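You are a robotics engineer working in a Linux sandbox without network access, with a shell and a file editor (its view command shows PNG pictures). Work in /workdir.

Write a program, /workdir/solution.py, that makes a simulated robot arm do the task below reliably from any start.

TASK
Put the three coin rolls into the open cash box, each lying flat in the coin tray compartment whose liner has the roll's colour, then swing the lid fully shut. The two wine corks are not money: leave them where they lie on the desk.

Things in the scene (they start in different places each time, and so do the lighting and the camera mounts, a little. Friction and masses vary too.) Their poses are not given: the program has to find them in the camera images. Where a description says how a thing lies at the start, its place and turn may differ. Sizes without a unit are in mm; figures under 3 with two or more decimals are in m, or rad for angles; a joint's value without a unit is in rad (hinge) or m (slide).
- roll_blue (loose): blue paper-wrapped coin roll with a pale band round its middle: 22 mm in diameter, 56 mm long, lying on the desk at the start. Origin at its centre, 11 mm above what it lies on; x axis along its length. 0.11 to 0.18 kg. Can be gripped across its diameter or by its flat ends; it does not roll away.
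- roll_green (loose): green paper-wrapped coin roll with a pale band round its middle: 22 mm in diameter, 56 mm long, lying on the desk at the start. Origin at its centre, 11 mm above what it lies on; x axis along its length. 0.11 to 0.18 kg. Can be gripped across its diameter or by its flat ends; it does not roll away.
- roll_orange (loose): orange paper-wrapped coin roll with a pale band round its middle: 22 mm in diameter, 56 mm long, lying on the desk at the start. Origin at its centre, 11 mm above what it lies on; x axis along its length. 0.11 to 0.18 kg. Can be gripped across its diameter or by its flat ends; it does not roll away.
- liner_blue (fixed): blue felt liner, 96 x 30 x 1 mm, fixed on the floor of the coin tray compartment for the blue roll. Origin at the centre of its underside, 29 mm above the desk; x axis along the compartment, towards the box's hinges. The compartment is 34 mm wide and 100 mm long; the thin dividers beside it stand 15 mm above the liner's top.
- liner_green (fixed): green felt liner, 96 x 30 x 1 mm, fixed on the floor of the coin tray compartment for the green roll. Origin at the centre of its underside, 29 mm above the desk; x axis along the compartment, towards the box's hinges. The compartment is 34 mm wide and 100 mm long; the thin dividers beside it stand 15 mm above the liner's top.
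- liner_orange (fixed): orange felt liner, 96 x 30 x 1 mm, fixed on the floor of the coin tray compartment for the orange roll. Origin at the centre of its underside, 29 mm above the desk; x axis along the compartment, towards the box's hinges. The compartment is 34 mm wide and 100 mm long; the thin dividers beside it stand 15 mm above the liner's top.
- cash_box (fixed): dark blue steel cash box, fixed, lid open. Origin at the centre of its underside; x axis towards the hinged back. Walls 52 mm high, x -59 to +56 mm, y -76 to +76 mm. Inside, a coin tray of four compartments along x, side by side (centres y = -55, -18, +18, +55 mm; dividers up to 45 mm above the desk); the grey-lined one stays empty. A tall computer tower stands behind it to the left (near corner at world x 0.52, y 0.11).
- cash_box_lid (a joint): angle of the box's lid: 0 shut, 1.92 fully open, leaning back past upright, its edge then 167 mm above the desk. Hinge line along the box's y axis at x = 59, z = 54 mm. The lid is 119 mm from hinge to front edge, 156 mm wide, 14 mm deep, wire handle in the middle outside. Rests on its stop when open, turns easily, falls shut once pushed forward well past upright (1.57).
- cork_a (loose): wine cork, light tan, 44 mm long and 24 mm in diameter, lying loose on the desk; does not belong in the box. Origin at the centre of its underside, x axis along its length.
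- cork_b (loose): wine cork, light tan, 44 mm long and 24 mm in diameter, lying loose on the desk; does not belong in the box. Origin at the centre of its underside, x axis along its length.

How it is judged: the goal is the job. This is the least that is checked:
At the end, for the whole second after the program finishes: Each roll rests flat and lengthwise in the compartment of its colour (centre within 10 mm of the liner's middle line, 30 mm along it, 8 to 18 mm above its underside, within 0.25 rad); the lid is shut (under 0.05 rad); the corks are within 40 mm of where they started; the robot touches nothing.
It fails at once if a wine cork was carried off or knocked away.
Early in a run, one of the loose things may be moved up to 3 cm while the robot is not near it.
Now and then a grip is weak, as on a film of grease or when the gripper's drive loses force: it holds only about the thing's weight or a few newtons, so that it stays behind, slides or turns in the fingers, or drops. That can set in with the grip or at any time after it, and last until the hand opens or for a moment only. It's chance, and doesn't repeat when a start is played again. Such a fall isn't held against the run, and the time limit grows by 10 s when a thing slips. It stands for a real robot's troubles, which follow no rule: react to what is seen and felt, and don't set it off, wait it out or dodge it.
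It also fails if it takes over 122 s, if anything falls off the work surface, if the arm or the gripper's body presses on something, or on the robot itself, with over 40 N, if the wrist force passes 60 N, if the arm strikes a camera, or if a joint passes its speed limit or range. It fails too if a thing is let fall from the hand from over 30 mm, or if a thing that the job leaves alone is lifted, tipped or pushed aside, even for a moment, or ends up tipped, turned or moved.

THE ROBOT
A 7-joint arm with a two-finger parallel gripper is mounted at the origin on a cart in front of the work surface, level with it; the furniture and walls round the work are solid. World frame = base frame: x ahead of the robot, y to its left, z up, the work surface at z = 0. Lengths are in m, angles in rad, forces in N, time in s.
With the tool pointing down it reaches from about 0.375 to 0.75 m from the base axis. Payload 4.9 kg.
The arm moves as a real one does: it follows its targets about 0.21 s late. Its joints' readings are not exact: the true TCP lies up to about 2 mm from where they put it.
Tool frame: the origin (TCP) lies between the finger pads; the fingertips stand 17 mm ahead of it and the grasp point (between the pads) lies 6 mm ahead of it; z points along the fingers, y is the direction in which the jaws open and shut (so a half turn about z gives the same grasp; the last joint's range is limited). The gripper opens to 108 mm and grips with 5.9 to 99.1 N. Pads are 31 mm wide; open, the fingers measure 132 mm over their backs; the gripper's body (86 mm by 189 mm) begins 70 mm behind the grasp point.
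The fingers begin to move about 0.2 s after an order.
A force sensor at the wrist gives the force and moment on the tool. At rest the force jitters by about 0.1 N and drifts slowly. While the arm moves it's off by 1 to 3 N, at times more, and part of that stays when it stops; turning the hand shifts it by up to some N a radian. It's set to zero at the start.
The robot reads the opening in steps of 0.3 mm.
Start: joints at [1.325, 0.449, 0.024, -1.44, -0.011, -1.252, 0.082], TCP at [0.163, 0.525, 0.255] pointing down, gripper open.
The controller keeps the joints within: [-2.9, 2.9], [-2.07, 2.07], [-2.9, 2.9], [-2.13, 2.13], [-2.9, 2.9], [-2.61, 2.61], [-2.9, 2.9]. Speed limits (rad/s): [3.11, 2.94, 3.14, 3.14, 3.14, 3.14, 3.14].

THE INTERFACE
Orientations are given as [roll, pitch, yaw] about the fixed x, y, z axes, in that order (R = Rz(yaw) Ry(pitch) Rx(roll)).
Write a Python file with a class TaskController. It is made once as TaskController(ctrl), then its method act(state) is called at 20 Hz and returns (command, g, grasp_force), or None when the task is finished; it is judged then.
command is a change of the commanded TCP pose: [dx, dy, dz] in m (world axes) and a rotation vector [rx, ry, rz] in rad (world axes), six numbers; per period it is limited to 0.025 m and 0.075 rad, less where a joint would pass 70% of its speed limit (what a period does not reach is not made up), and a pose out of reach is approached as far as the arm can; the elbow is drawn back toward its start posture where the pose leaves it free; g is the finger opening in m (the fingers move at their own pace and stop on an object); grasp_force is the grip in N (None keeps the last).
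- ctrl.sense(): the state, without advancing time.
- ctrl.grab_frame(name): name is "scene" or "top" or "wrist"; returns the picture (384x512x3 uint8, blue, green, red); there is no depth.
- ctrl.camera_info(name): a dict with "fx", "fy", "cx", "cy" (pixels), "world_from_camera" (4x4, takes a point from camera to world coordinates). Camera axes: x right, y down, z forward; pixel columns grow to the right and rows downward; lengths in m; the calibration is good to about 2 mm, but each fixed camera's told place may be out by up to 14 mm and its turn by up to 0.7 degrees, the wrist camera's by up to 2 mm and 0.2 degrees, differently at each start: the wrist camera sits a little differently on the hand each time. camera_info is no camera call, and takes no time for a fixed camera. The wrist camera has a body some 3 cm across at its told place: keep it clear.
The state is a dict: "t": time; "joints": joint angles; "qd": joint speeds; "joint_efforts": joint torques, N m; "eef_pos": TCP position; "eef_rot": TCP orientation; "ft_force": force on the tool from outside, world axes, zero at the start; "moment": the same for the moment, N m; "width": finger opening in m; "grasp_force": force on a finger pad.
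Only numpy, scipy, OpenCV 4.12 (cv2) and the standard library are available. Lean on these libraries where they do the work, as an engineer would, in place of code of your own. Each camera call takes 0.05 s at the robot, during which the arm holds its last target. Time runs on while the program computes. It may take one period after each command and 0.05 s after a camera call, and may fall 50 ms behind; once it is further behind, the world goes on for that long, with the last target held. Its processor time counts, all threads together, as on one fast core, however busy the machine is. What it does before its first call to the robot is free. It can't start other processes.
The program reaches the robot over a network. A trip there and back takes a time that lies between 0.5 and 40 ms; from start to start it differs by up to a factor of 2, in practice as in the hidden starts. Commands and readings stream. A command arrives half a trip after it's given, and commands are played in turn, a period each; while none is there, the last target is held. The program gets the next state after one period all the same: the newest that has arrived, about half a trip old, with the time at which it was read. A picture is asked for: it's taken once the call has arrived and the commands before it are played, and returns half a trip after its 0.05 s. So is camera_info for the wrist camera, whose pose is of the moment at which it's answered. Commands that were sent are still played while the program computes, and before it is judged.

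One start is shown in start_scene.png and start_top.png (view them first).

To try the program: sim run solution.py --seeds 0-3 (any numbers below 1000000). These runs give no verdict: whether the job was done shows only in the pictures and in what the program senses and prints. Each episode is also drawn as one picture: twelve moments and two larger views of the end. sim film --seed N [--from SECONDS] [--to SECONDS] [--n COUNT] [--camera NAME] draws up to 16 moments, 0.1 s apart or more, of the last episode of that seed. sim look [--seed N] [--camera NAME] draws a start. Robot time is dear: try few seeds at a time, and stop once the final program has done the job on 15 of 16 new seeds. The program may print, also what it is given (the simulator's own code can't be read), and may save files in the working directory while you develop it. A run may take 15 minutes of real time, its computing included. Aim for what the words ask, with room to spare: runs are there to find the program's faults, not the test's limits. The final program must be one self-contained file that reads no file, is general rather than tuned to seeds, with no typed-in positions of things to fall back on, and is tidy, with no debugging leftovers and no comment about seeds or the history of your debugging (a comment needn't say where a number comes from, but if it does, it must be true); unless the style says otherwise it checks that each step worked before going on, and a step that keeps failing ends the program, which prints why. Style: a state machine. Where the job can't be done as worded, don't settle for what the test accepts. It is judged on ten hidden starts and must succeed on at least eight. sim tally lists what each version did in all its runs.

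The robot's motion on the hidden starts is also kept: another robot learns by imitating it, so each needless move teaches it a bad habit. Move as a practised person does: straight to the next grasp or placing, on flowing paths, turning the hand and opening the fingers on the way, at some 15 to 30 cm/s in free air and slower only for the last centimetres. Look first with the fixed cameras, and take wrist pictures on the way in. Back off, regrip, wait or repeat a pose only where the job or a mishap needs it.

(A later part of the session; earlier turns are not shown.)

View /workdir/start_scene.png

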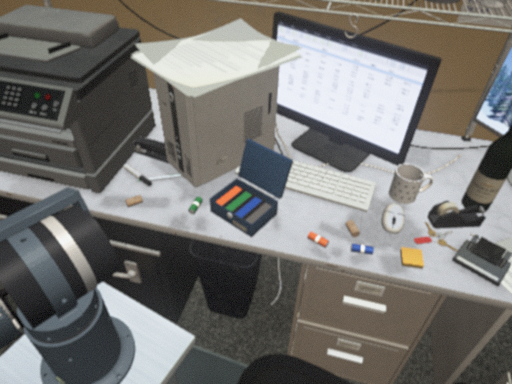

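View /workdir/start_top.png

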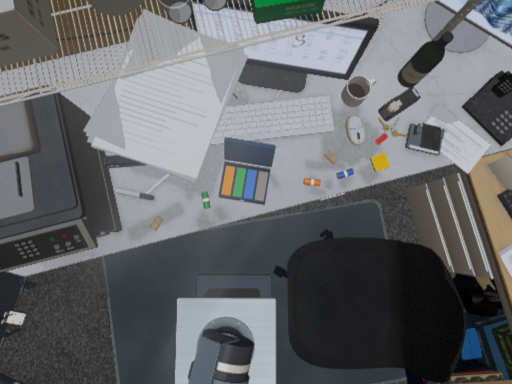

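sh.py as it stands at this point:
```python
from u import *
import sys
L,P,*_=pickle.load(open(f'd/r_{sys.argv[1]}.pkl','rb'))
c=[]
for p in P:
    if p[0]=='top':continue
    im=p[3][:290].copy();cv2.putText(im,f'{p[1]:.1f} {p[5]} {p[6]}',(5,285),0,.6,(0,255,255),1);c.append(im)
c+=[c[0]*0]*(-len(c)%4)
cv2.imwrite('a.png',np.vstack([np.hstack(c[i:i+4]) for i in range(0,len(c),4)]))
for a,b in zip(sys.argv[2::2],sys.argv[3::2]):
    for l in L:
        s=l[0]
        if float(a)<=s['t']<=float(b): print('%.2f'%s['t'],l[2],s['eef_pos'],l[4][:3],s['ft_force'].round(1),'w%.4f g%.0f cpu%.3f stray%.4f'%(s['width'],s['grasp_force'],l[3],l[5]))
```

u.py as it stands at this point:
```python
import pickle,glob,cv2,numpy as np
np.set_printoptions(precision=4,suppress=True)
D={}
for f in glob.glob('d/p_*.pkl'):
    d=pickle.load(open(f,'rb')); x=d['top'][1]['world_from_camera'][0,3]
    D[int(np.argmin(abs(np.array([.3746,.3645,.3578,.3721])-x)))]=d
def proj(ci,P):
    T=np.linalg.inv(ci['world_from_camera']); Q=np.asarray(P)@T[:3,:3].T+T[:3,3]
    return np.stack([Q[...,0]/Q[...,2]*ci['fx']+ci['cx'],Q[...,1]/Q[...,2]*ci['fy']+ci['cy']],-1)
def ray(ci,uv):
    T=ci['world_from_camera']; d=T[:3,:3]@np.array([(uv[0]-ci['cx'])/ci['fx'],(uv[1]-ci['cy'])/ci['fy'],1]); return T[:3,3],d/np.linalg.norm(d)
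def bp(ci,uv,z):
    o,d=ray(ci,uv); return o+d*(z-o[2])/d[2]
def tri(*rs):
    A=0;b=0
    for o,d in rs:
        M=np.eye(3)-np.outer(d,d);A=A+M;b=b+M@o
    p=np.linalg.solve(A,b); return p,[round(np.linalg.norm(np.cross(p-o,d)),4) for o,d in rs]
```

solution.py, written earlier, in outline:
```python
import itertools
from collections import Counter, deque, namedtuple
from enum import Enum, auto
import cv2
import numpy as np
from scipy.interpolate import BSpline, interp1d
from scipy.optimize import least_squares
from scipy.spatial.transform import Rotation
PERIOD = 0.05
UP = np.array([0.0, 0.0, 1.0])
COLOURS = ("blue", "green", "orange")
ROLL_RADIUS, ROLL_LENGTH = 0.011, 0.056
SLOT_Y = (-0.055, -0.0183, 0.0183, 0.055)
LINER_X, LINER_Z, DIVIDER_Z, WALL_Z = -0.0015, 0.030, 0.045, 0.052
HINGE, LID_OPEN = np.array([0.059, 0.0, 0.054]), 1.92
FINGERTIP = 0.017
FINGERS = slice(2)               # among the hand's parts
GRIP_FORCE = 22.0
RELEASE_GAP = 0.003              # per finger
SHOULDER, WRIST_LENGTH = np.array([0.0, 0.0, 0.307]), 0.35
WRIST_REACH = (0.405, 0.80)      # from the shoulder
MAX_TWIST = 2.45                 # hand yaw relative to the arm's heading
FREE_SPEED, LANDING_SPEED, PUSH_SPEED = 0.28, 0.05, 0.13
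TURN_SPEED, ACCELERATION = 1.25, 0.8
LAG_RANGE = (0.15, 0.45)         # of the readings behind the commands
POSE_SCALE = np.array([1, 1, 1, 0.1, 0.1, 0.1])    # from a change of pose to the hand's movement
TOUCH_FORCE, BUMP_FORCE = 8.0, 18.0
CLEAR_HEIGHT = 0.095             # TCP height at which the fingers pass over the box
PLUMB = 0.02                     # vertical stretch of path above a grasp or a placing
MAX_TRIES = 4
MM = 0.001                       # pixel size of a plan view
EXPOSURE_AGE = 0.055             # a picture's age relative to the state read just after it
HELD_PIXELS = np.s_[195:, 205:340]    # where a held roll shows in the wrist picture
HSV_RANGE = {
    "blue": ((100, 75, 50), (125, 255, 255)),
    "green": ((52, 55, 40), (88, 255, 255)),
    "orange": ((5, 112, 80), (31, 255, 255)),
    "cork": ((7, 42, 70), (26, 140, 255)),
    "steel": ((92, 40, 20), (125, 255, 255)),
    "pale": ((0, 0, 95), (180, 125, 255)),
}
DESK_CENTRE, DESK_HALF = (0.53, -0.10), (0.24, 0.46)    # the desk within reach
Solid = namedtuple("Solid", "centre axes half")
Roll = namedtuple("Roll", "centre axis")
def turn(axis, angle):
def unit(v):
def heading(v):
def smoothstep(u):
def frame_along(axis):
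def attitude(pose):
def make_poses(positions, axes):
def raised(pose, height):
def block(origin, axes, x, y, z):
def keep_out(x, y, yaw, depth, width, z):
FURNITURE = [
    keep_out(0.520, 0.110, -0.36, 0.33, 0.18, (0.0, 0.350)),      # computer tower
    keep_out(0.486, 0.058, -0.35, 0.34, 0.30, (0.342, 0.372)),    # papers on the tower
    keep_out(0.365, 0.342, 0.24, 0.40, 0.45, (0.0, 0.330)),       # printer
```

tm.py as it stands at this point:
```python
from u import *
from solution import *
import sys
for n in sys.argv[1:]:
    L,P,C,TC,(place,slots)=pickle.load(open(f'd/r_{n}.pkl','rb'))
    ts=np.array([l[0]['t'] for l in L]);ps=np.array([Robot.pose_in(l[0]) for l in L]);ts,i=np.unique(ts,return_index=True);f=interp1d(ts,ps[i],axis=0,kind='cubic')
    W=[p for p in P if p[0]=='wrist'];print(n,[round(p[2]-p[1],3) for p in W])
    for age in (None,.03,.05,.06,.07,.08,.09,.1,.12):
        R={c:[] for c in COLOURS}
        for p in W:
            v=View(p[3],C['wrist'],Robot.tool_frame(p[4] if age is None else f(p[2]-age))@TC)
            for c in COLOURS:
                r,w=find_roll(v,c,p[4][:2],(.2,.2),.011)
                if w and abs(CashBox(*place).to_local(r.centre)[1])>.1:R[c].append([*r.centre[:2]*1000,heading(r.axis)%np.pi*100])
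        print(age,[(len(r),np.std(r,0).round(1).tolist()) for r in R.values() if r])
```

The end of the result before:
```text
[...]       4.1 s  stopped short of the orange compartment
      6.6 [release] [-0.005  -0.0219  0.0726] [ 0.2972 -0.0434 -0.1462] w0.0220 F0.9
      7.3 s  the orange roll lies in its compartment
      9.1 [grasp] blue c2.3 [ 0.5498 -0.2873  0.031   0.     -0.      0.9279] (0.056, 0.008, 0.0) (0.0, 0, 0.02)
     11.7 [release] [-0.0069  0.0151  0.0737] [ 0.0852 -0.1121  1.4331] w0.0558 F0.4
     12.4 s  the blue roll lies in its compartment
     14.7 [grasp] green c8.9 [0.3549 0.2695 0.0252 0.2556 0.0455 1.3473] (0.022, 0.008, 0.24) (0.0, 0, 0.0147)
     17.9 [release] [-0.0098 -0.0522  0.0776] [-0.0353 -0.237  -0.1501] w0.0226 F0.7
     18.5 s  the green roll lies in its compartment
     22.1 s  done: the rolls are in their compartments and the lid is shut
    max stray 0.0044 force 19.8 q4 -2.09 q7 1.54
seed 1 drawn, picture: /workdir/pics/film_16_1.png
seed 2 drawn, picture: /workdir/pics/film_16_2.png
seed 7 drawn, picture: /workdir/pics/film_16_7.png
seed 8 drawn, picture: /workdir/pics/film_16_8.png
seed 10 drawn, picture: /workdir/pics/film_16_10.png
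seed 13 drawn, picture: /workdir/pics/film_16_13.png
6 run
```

```bash
cd /workdir; python3 sh.py 55497 3.85 4.3; python3 sh.py 73042 3.6 4.2; python3 -c "
from u import *
L=pickle.load(open('d/r_73042.pkl','rb'))[0]
for l in L:
  if l[6]>6:print(l[0]['t'],l[2],l[0]['ft_force'],l[0]['width'])
"; python3 sh.py 55682; cp a.png b.png; python3 sh.py 57607 5.8 6.4 12.1 12.7
```

View /workdir/a.png

View /workdir/b.png

```text
3.85 grasp [0.4243 0.0515 0.0259] [0.4242 0.0518 0.0245] [ 0.1  0.4 -0.6] w0.0380 g0 cpu0.002 stray0.0003
3.90 grasp [0.4243 0.0515 0.0254] [0.4242 0.0518 0.0245] [ 0.3  0.2 -0. ] w0.0350 g0 cpu0.001 stray0.0003
3.95 grasp [0.4244 0.0517 0.0252] [0.4242 0.0518 0.0245] [0.  0.3 0.2] w0.0297 g0 cpu0.001 stray0.0002
4.00 grasp [0.4244 0.0518 0.025 ] [0.4242 0.0518 0.0245] [ 0.4  0.4 -0.2] w0.0238 g0 cpu0.001 stray0.0002
4.05 carry [0.4244 0.0518 0.0249] [0.4242 0.0518 0.0258] [-1.2  1.9 13. ] w0.0220 g22 cpu0.016 stray0.0004
4.10 carry [0.4244 0.0518 0.0249] [0.4244 0.0518 0.0259] [-2.6  2.8 19.5] w0.0220 g22 cpu0.003 stray0.0004
4.15 carry [0.4244 0.0518 0.0249] [0.4244 0.0518 0.027 ] [-1.5  1.9 11.8] w0.0220 g22 cpu0.003 stray0.0005
4.20 carry [0.4244 0.0518 0.0249] [0.4244 0.0518 0.0298] [0.2 1.  2.4] w0.0220 g22 cpu0.002 stray0.0002
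4.25 carry [0.4243 0.0518 0.025 ] [0.4244 0.0518 0.0345] [ 0.2  0.6 -1.4] w0.0220 g22 cpu0.001 stray0.0002
4.30 carry [0.4243 0.0517 0.0253] [0.4244 0.0518 0.0413] [ 0.8  0.2 -1.6] w0.0220 g22 cpu0.002 stray0.0002
3.64 grasp [0.425  0.1295 0.0315] [0.4249 0.1295 0.0309] [-0.1 -0.5  0.5] w0.0647 g0 cpu0.002 stray0.0001
3.69 grasp [0.425  0.1296 0.0314] [0.4249 0.1295 0.0309] [-0.1 -0.4  0.4] w0.0588 g0 cpu0.001 stray0.0002
3.74 carry [0.425  0.1296 0.0314] [0.4249 0.1295 0.0322] [-0.8 -0.6  4.3] w0.0558 g22 cpu0.026 stray0.0005
3.79 carry [0.4251 0.1296 0.0314] [0.4249 0.1296 0.0348] [-1.3 -0.4  5.1] w0.0558 g22 cpu0.002 stray0.0005
3.84 carry [0.4251 0.1296 0.0314] [0.4249 0.1299 0.0398] [-1.5 -0.3  5.5] w0.0558 g22 cpu0.002 stray0.0005
3.89 carry [0.425  0.1296 0.0313] [0.4249 0.1307 0.0466] [ 0.3 -0.1  1. ] w0.0558 g16 cpu0.003 stray0.0002
3.94 carry [0.4245 0.1296 0.0315] [0.4249 0.1322 0.0554] [ 0.7  0.2 -0.9] w0.0558 g8 cpu0.000 stray0.0003
3.99 carry [0.4236 0.1294 0.0329] [0.4249 0.1345 0.066 ] [ 0.   0.2 -1.8] w0.0558 g7 cpu0.002 stray0.0013
4.04 carry [0.4233 0.1293 0.0361] [0.4249 0.1376 0.0777] [ 1.  -1.1 -2.3] w0.0558 g7 cpu0.003 stray0.0017
4.09 carry [0.4236 0.1297 0.0413] [0.4249 0.1386 0.0851] [ 0.3 -1.2 -1.7] w0.0472 g0 cpu0.002 stray0.0015
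4.14 carry [0.424  0.1307 0.0483] [0.425  0.1394 0.0906] [-1.  -0.6 -0.8] w0.0342 g0 cpu0.001 stray0.0012
4.19 carry [0.4244 0.1324 0.0567] [0.425  0.14   0.0943] [-0.6  0.3  0.4] w0.0208 g0 cpu0.001 stray0.0019
6.6167 carry [-1.4416  0.4273  7.3079] 0.055836000000000004
6.6667 carry [-3.6641  1.1102 15.9208] 0.055836000000000004
6.7167 carry [-2.618   0.8798 13.0059] 0.055836000000000004
5.82 carry [ 0.5296 -0.0671  0.0936] [ 0.5298 -0.0686  0.0786] [ 1.2  0.6 -1.2] w0.0558 g22 cpu0.001 stray0.0016
5.87 carry [ 0.5298 -0.0685  0.0908] [ 0.5298 -0.0686  0.0761] [ 0.2 -0.4 -1.4] w0.0558 g22 cpu0.002 stray0.0004
5.92 carry [ 0.53   -0.0697  0.0882] [ 0.5298 -0.0686  0.0736] [ 0.1 -0.8 -0.6] w0.0558 g22 cpu0.002 stray0.0015
5.97 carry [ 0.5301 -0.0702  0.0855] [ 0.5298 -0.0686  0.0721] [ 0.5 -1.3 -1.3] w0.0558 g22 cpu0.002 stray0.0021
6.02 carry [ 0.5301 -0.0701  0.0828] [ 0.5298 -0.0686  0.0708] [ 0.6 -0.6 -1.1] w0.0558 g22 cpu0.002 stray0.0018
6.07 carry [ 0.5301 -0.0696  0.0799] [ 0.5298 -0.0686  0.0708] [-0.4 -0.6 -1.8] w0.0558 g22 cpu0.002 stray0.0012
6.12 release [ 0.5305 -0.0692  0.0778] [ 0.5305 -0.0692  0.0788] [-1.8  0.6 22. ] w0.0558 g22 cpu0.003 stray0.0010
6.17 release [ 0.531  -0.0689  0.0765] [ 0.5305 -0.0692  0.0788] [-2.4  1.7 24.3] w0.0558 g22 cpu0.024 stray0.0013
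6.27 release [ 0.5312 -0.0686  0.0758] [ 0.5305 -0.0692  0.0788] [-1.1 -0.5 15.6] w0.0558 g22 cpu0.002 stray0.0011
6.32 release [ 0.5311 -0.0687  0.0763] [ 0.5305 -0.0692  0.0788] [ 1.7 -0.   3.4] w0.0558 g22 cpu0.002 stray0.0009
6.37 release [ 0.5306 -0.0686  0.0767] [ 0.5305 -0.0692  0.0788] [ 0.5  0.4 -0.2] w0.0585 g0 cpu0.002 stray0.0006
12.12 carry [ 0.5415 -0.1359  0.0909] [ 0.5424 -0.1371  0.0757] [ 0.4  1.  -1.3] w0.0558 g22 cpu0.003 stray0.0016
12.17 carry [ 0.5423 -0.1361  0.0877] [ 0.5424 -0.1371  0.0732] [-0.1  0.6 -1.1] w0.0558 g22 cpu0.003 stray0.0011
12.22 carry [ 0.5426 -0.1362  0.0845] [ 0.5424 -0.1371  0.0707] [ 0.3  0.6 -1.9] w0.0558 g22 cpu0.002 stray0.0010
12.27 carry [ 0.5427 -0.1364  0.0817] [ 0.5424 -0.1371  0.0691] [ 0.4  0.2 -1.2] w0.0558 g22 cpu0.002 stray0.0008
12.32 carry [ 0.5428 -0.1366  0.0791] [ 0.5424 -0.1371  0.0679] [-1.6  4.  16. ] w0.0558 g22 cpu0.002 stray0.0007
12.37 carry [ 0.5435 -0.1367  0.0773] [ 0.5435 -0.1367  0.0783] [-2.1  3.6 24.7] w0.0558 g22 cpu0.003 stray0.0012
12.42 carry [ 0.5443 -0.1371  0.0759] [ 0.5435 -0.1367  0.0792] [-0.2  0.6 24.5] w0.0558 g22 cpu0.002 stray0.0019
12.47 carry [ 0.5449 -0.1374  0.0749] [ 0.5435 -0.1367  0.082 ] [ 0.3  2.5 25.5] w0.0558 g23 cpu0.001 stray0.0025
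12.52 carry [ 0.5449 -0.1375  0.0751] [ 0.5435 -0.1367  0.0867] [ 0.6 -0.2 13.8] w0.0558 g22 cpu0.003 stray0.0019
12.57 carry [ 0.5446 -0.1374  0.0757] [ 0.5435 -0.1367  0.0913] [ 1.1 -0.3 -1.9] w0.0558 g22 cpu0.002 stray0.0015
12.62 carry [ 0.5436 -0.1368  0.0769] [ 0.5435 -0.1367  0.0941] [ 0.3  0.2 -2.2] w0.0558 g22 cpu0.001 stray0.0003
12.67 carry [ 0.5427 -0.1364  0.079 ] [ 0.5435 -0.1367  0.095 ] [-0.5  0.2 -2.4] w0.0558 g22 cpu0.001 stray0.0009
```

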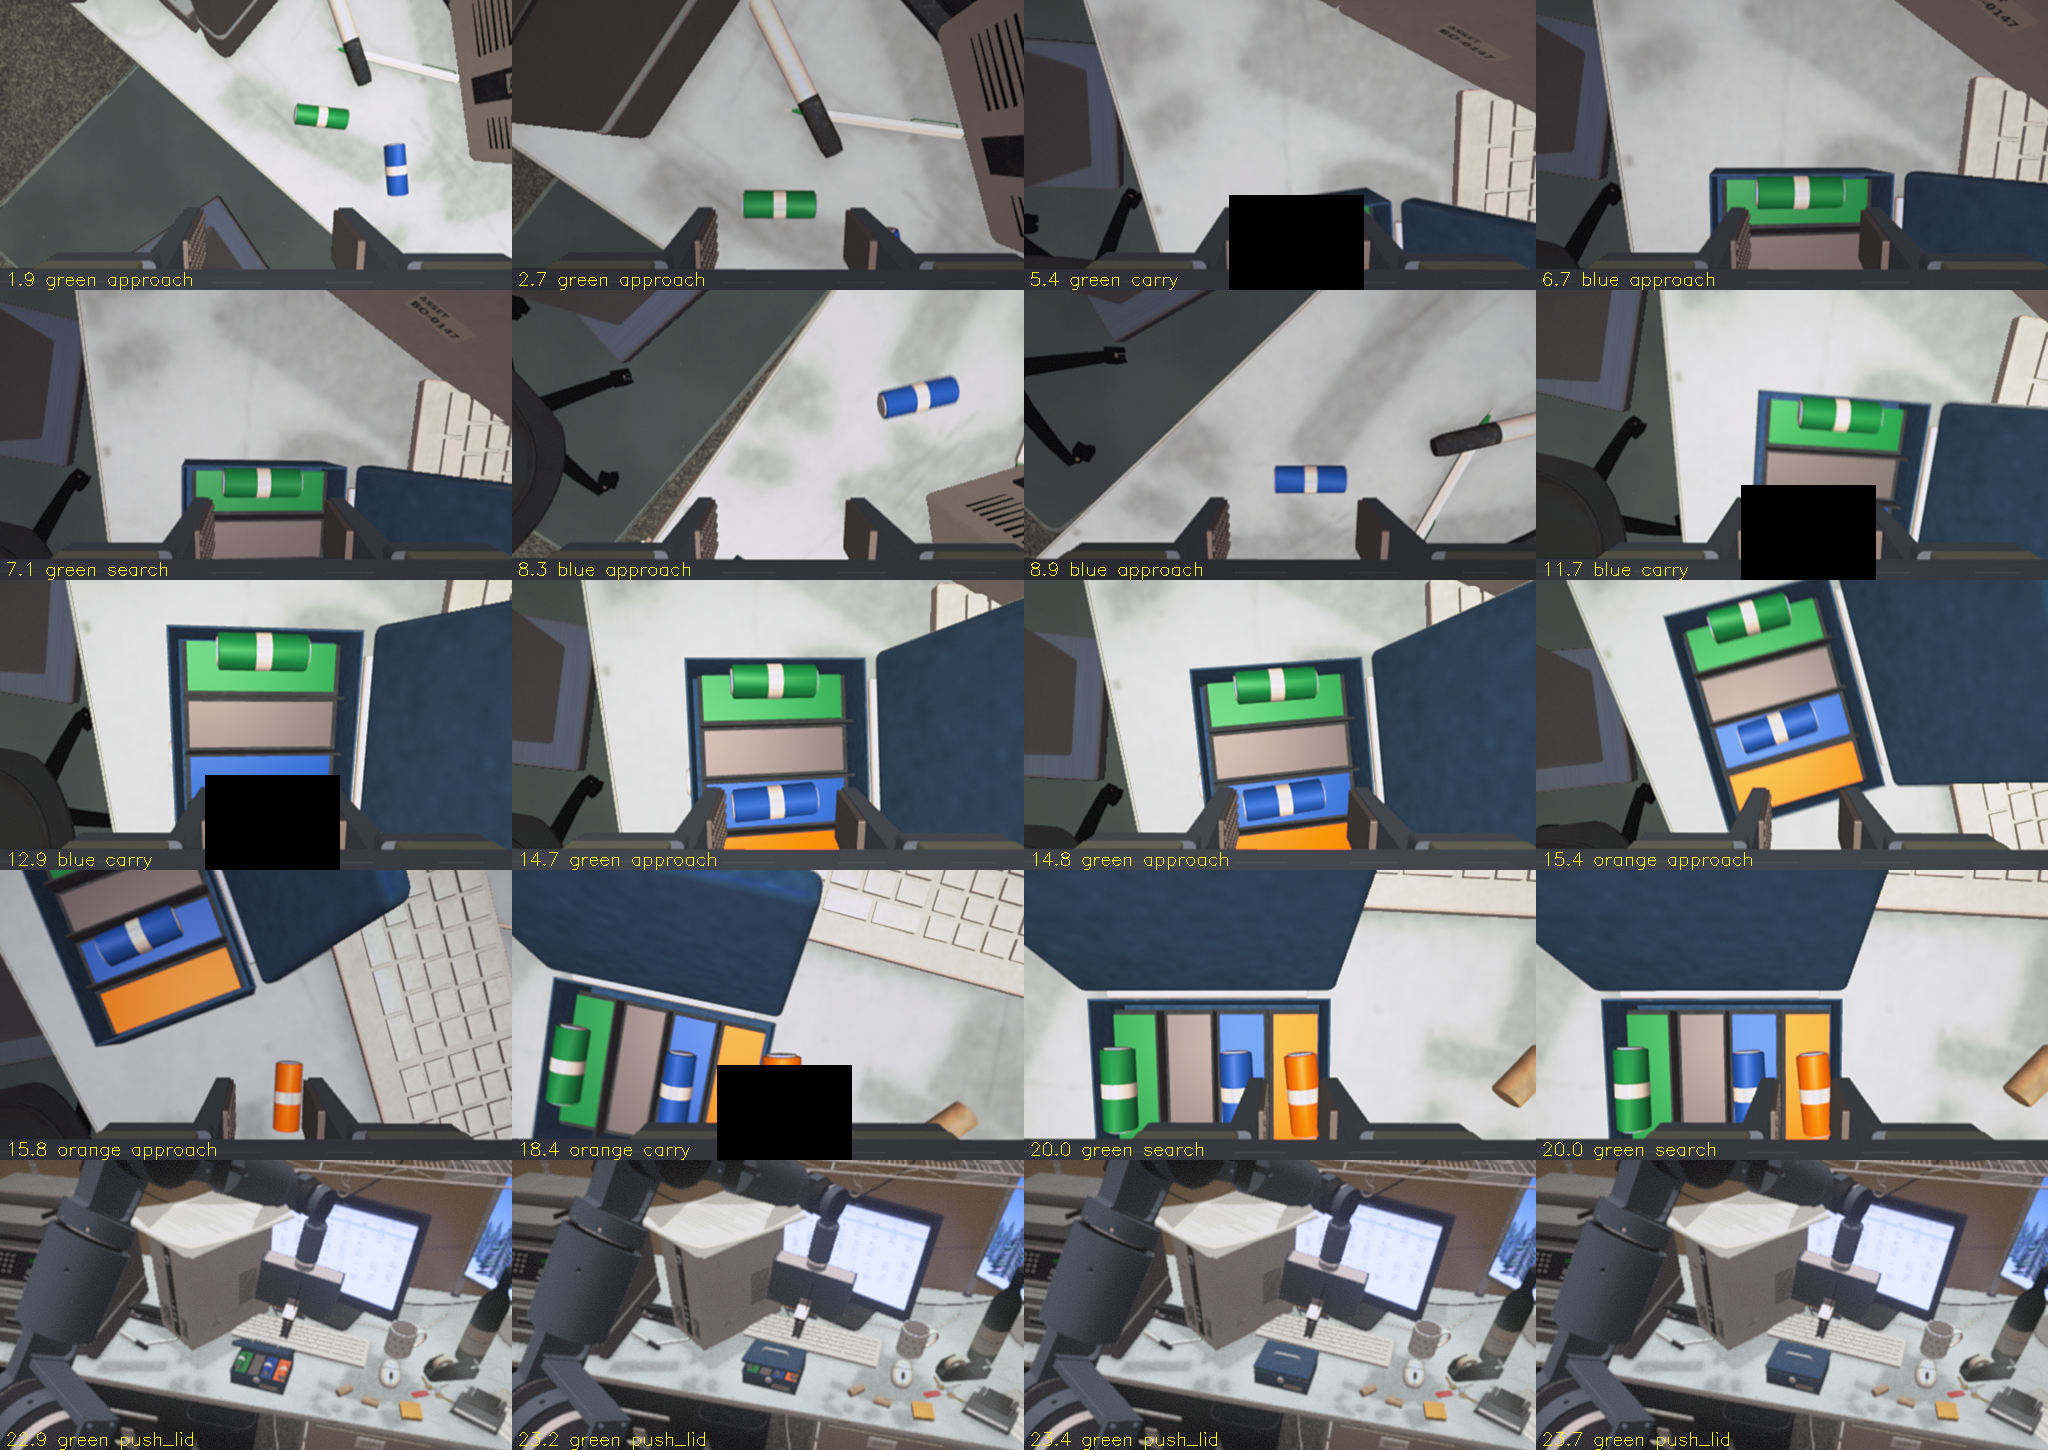

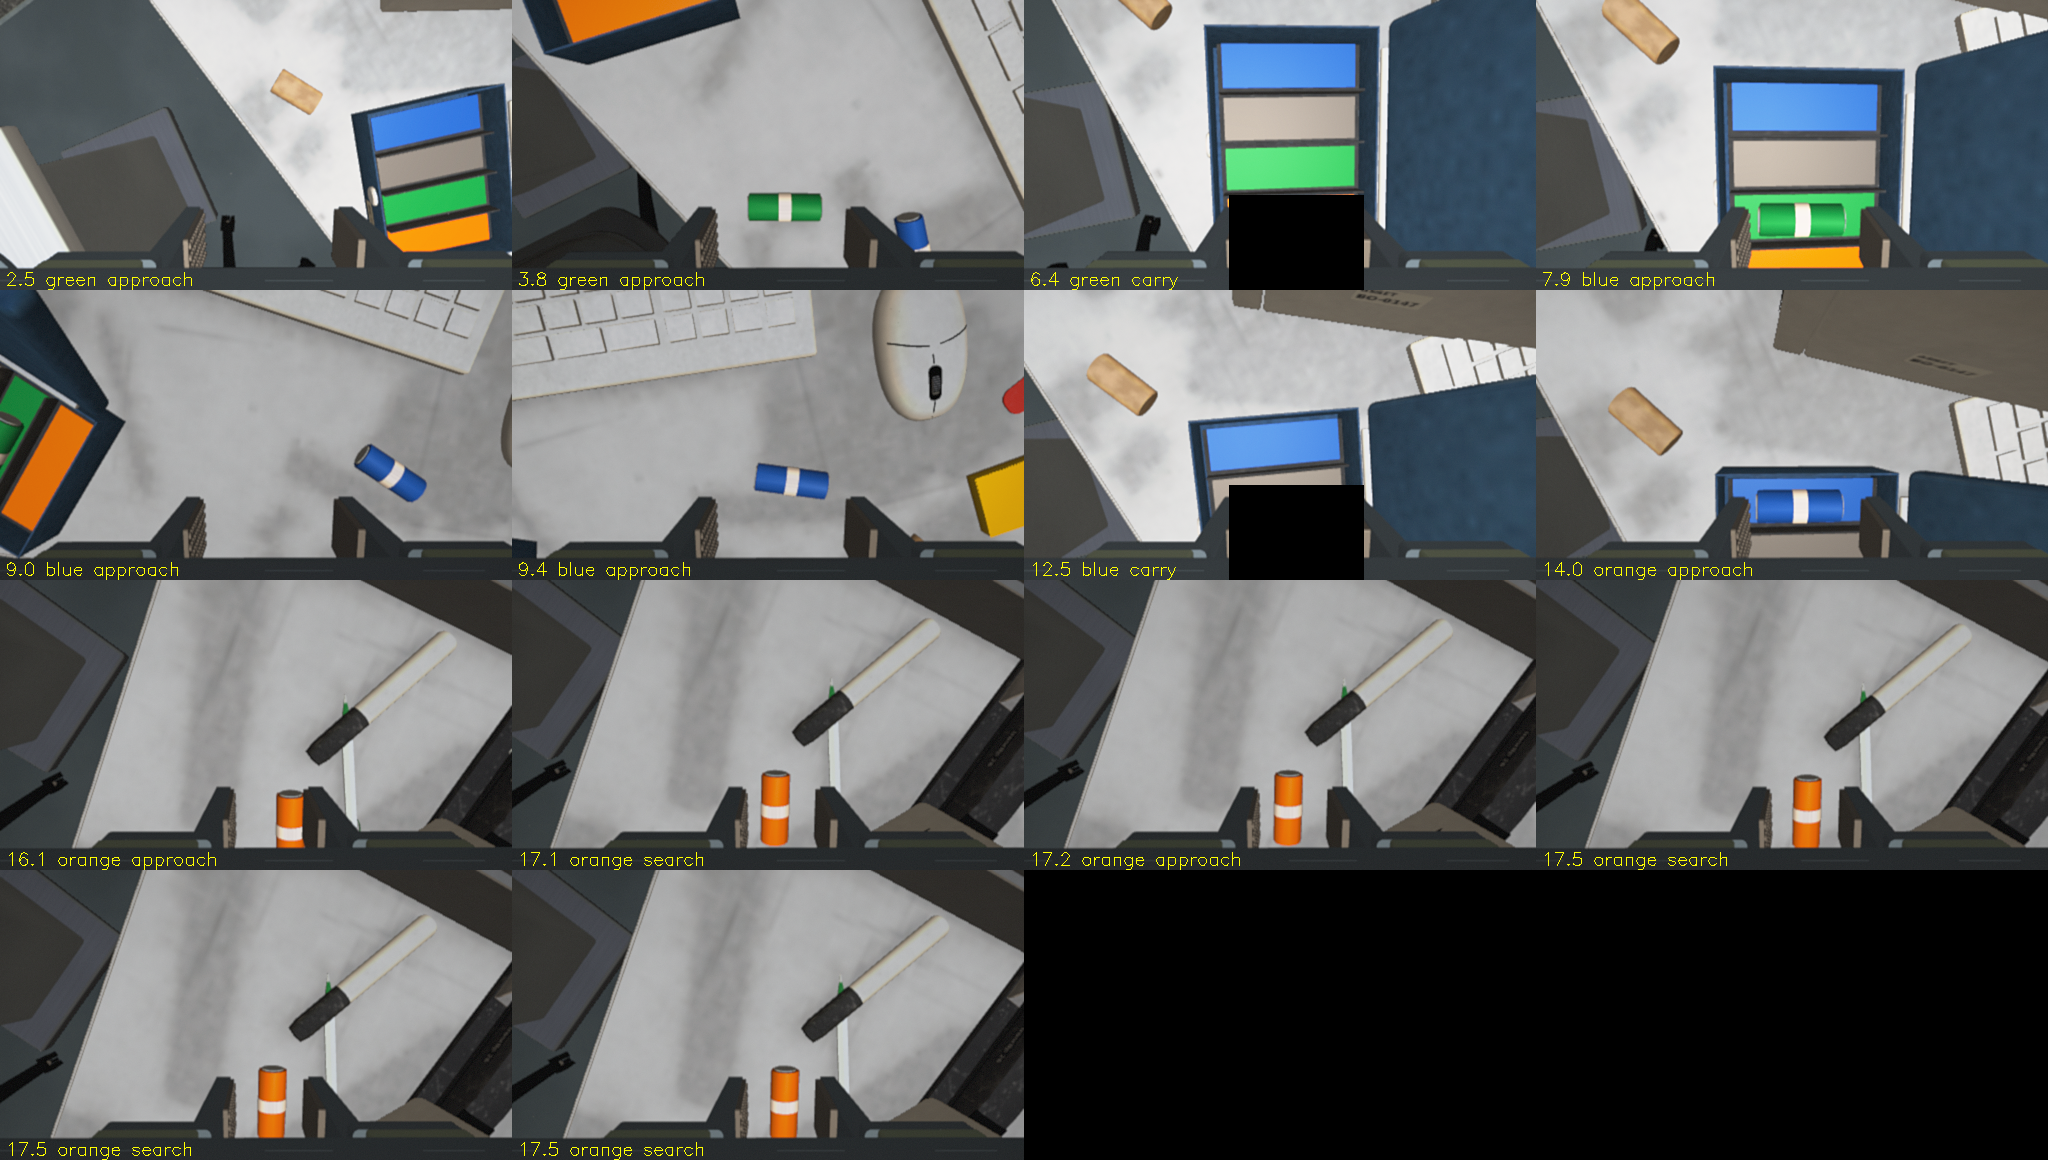

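```bash
cd /workdir; cat > g7.py <<'E'
from u import *
from solution import *
L,P,C,TC,(place,slots)=pickle.load(open('d/r_55682.pkl','rb'))
p=[p for p in P if p[0]=='wrist'][9];v=View(p[3],C['wrist'],Robot.tool_frame(p[4])@TC)
r,w=find_roll(v,'orange',p[4],(.1,.1),.011);print(r,w,heading(r.axis),p[4])
grips,leans,c=zip(*list(grip_options(0))*2);axes=np.repeat([r.axis,-r.axis],len(grips)//2,0);poses=holding_poses(r.centre,axes,leans,grips);op=np.array([g.width+2*g.gap for g in grips])
G=np.array([clearance(poses,op,[o]) for o in FURNITURE]);m=G.min((0,2))
for i in np.argsort(-np.minimum(m,spare_reach(poses)))[:14]: print(grips[i],poses[i,3:],round(m[i],4),np.array(np.unravel_index(G[:,i].argmin(),G[:,i].shape)),spare_reach(poses)[i].round(3))
print(choose_grasp(Scene(CashBox(*place),slots,{'orange':r},[]),'orange',p[4]))
for n in ('55682','57607','55497','55660','52951'):
    L=pickle.load(open(f'd/r_{n}.pkl','rb'))[0];ps=np.array([Robot.pose_in(l[0]) for l in L]);sr=spare_reach(ps);q=np.array([l[0]['joints'] for l in L])
    for i in (sr.argmin(),q[:,3].argmin()): print(n,sr[i].round(3),q[i].round(2),ps[i])
E
python3 g7.py
```

```text
Roll(centre=array([0.4906, 0.1903, 0.011 ]), axis=array([-0.6024,  0.7982,  0.    ])) True 2.217256099009444 [ 0.4736  0.2029  0.0935  0.0624 -0.0807  2.2356]
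Grip(width=0.022, gap=0.008, pitch=0.12, hold=(0.014, 0, 0.01578)) [-0.036  -0.1518 -0.9303] -0.0105 [3 7] 0.077
Grip(width=0.022, gap=0.005, pitch=0.12, hold=(0.014, 0, 0.01578)) [-0.036  -0.1518 -0.9303] -0.0105 [3 7] 0.077
Grip(width=0.022, gap=0.003, pitch=0.12, hold=(0.014, 0, 0.01578)) [-0.036  -0.1518 -0.9303] -0.0105 [3 7] 0.077
Grip(width=0.022, gap=0.008, pitch=0.0, hold=(-0.014, 0, 0.0135)) [ 0.0602 -0.0798  2.2173] -0.0106 [0 3] 0.087
Grip(width=0.022, gap=0.003, pitch=0.0, hold=(-0.014, 0, 0.0135)) [ 0.0602 -0.0798  2.2173] -0.0106 [0 3] 0.087
Grip(width=0.022, gap=0.005, pitch=0.0, hold=(-0.014, 0, 0.0135)) [ 0.0602 -0.0798  2.2173] -0.0106 [0 3] 0.087
Grip(width=0.022, gap=0.005, pitch=0.12, hold=(0.0, 0, 0.0141)) [-0.036  -0.1518 -0.9303] -0.0141 [0 3] 0.08
Grip(width=0.022, gap=0.003, pitch=0.12, hold=(0.0, 0, 0.0141)) [-0.036  -0.1518 -0.9303] -0.0141 [0 3] 0.08
Grip(width=0.022, gap=0.008, pitch=0.12, hold=(0.0, 0, 0.0141)) [-0.036  -0.1518 -0.9303] -0.0141 [0 3] 0.08
Grip(width=0.022, gap=0.003, pitch=0.0, hold=(-0.014, 0, 0.0135)) [ 0.     -0.      2.2173] -0.015 [0 3] 0.122
Grip(width=0.022, gap=0.008, pitch=0.0, hold=(-0.014, 0, 0.0135)) [ 0.     -0.      2.2173] -0.015 [0 3] 0.122
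Grip(width=0.022, gap=0.005, pitch=0.0, hold=(-0.014, 0, 0.0135)) [ 0.     -0.      2.2173] -0.015 [0 3] 0.122
Grip(width=0.022, gap=0.008, pitch=0.0, hold=(0.014, 0, 0.0135)) [ 0.0602 -0.0798 -0.9243] -0.0155 [0 5] 0.087
Grip(width=0.022, gap=0.005, pitch=0.0, hold=(0.014, 0, 0.0135)) [ 0.0602 -0.0798 -0.9243] -0.0155 [0 5] 0.087
Choice(cost=np.float64(25.133763826301276), pose=array([ 0.4811,  0.2006,  0.0244,  0.0602, -0.0798,  2.2173]), grip=Grip(width=0.022, gap=0.008, pitch=0.0, hold=(-0.014, 0, 0.0135)))
55682 0.018 [ 0.68  0.21 -0.4  -2.01  0.1  -0.93 -0.96] [ 0.3422  0.0755  0.195   0.0024 -0.0013  1.1914]
55682 0.023 [ 0.19  0.06  0.13 -2.09  0.04 -0.87 -1.51] [ 0.3722  0.0943  0.2135  0.0738 -0.1003  1.8123]
57607 0.01 [ 0.33  0.35 -0.06 -2.11 -0.09 -0.59 -2.27] [ 0.4186  0.0546  0.1114 -0.0417 -0.1096  2.6116]
57607 0.01 [ 0.33  0.35 -0.06 -2.11 -0.09 -0.59 -2.27] [ 0.4186  0.0546  0.1114 -0.0417 -0.1096  2.6116]
55497 0.01 [ 0.23  0.34  0.06 -2.09  0.26 -0.66 -1.28] [ 0.3867  0.1379  0.1107  0.1939 -0.0142  1.3743]
55497 0.01 [ 0.21  0.34  0.06 -2.09  0.25 -0.66 -1.31] [ 0.3905  0.1249  0.1107  0.1872 -0.0201  1.3781]
55660 0.018 [ 0.32  0.12 -0.04 -2.06  0.1  -0.79 -1.14] [ 0.3934  0.098   0.2038  0.1137 -0.1442  1.3597]
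55660 0.026 [ 0.36  0.48  0.17 -2.07  0.15 -0.4  -0.75] [ 0.4256  0.2368  0.0602  0.2183 -0.1075  1.1164]
52951 0.026 [ 0.32  0.43 -0.25 -1.98  0.33 -0.75 -1.75] [ 0.4062  0.0524  0.1102  0.1201 -0.0071  1.5991]
52951 0.032 [ 0.37  0.43 -0.22 -1.98  0.2  -0.67 -0.8 ] [ 0.4311  0.0588  0.1115  0.0455 -0.0677  0.8216]
```

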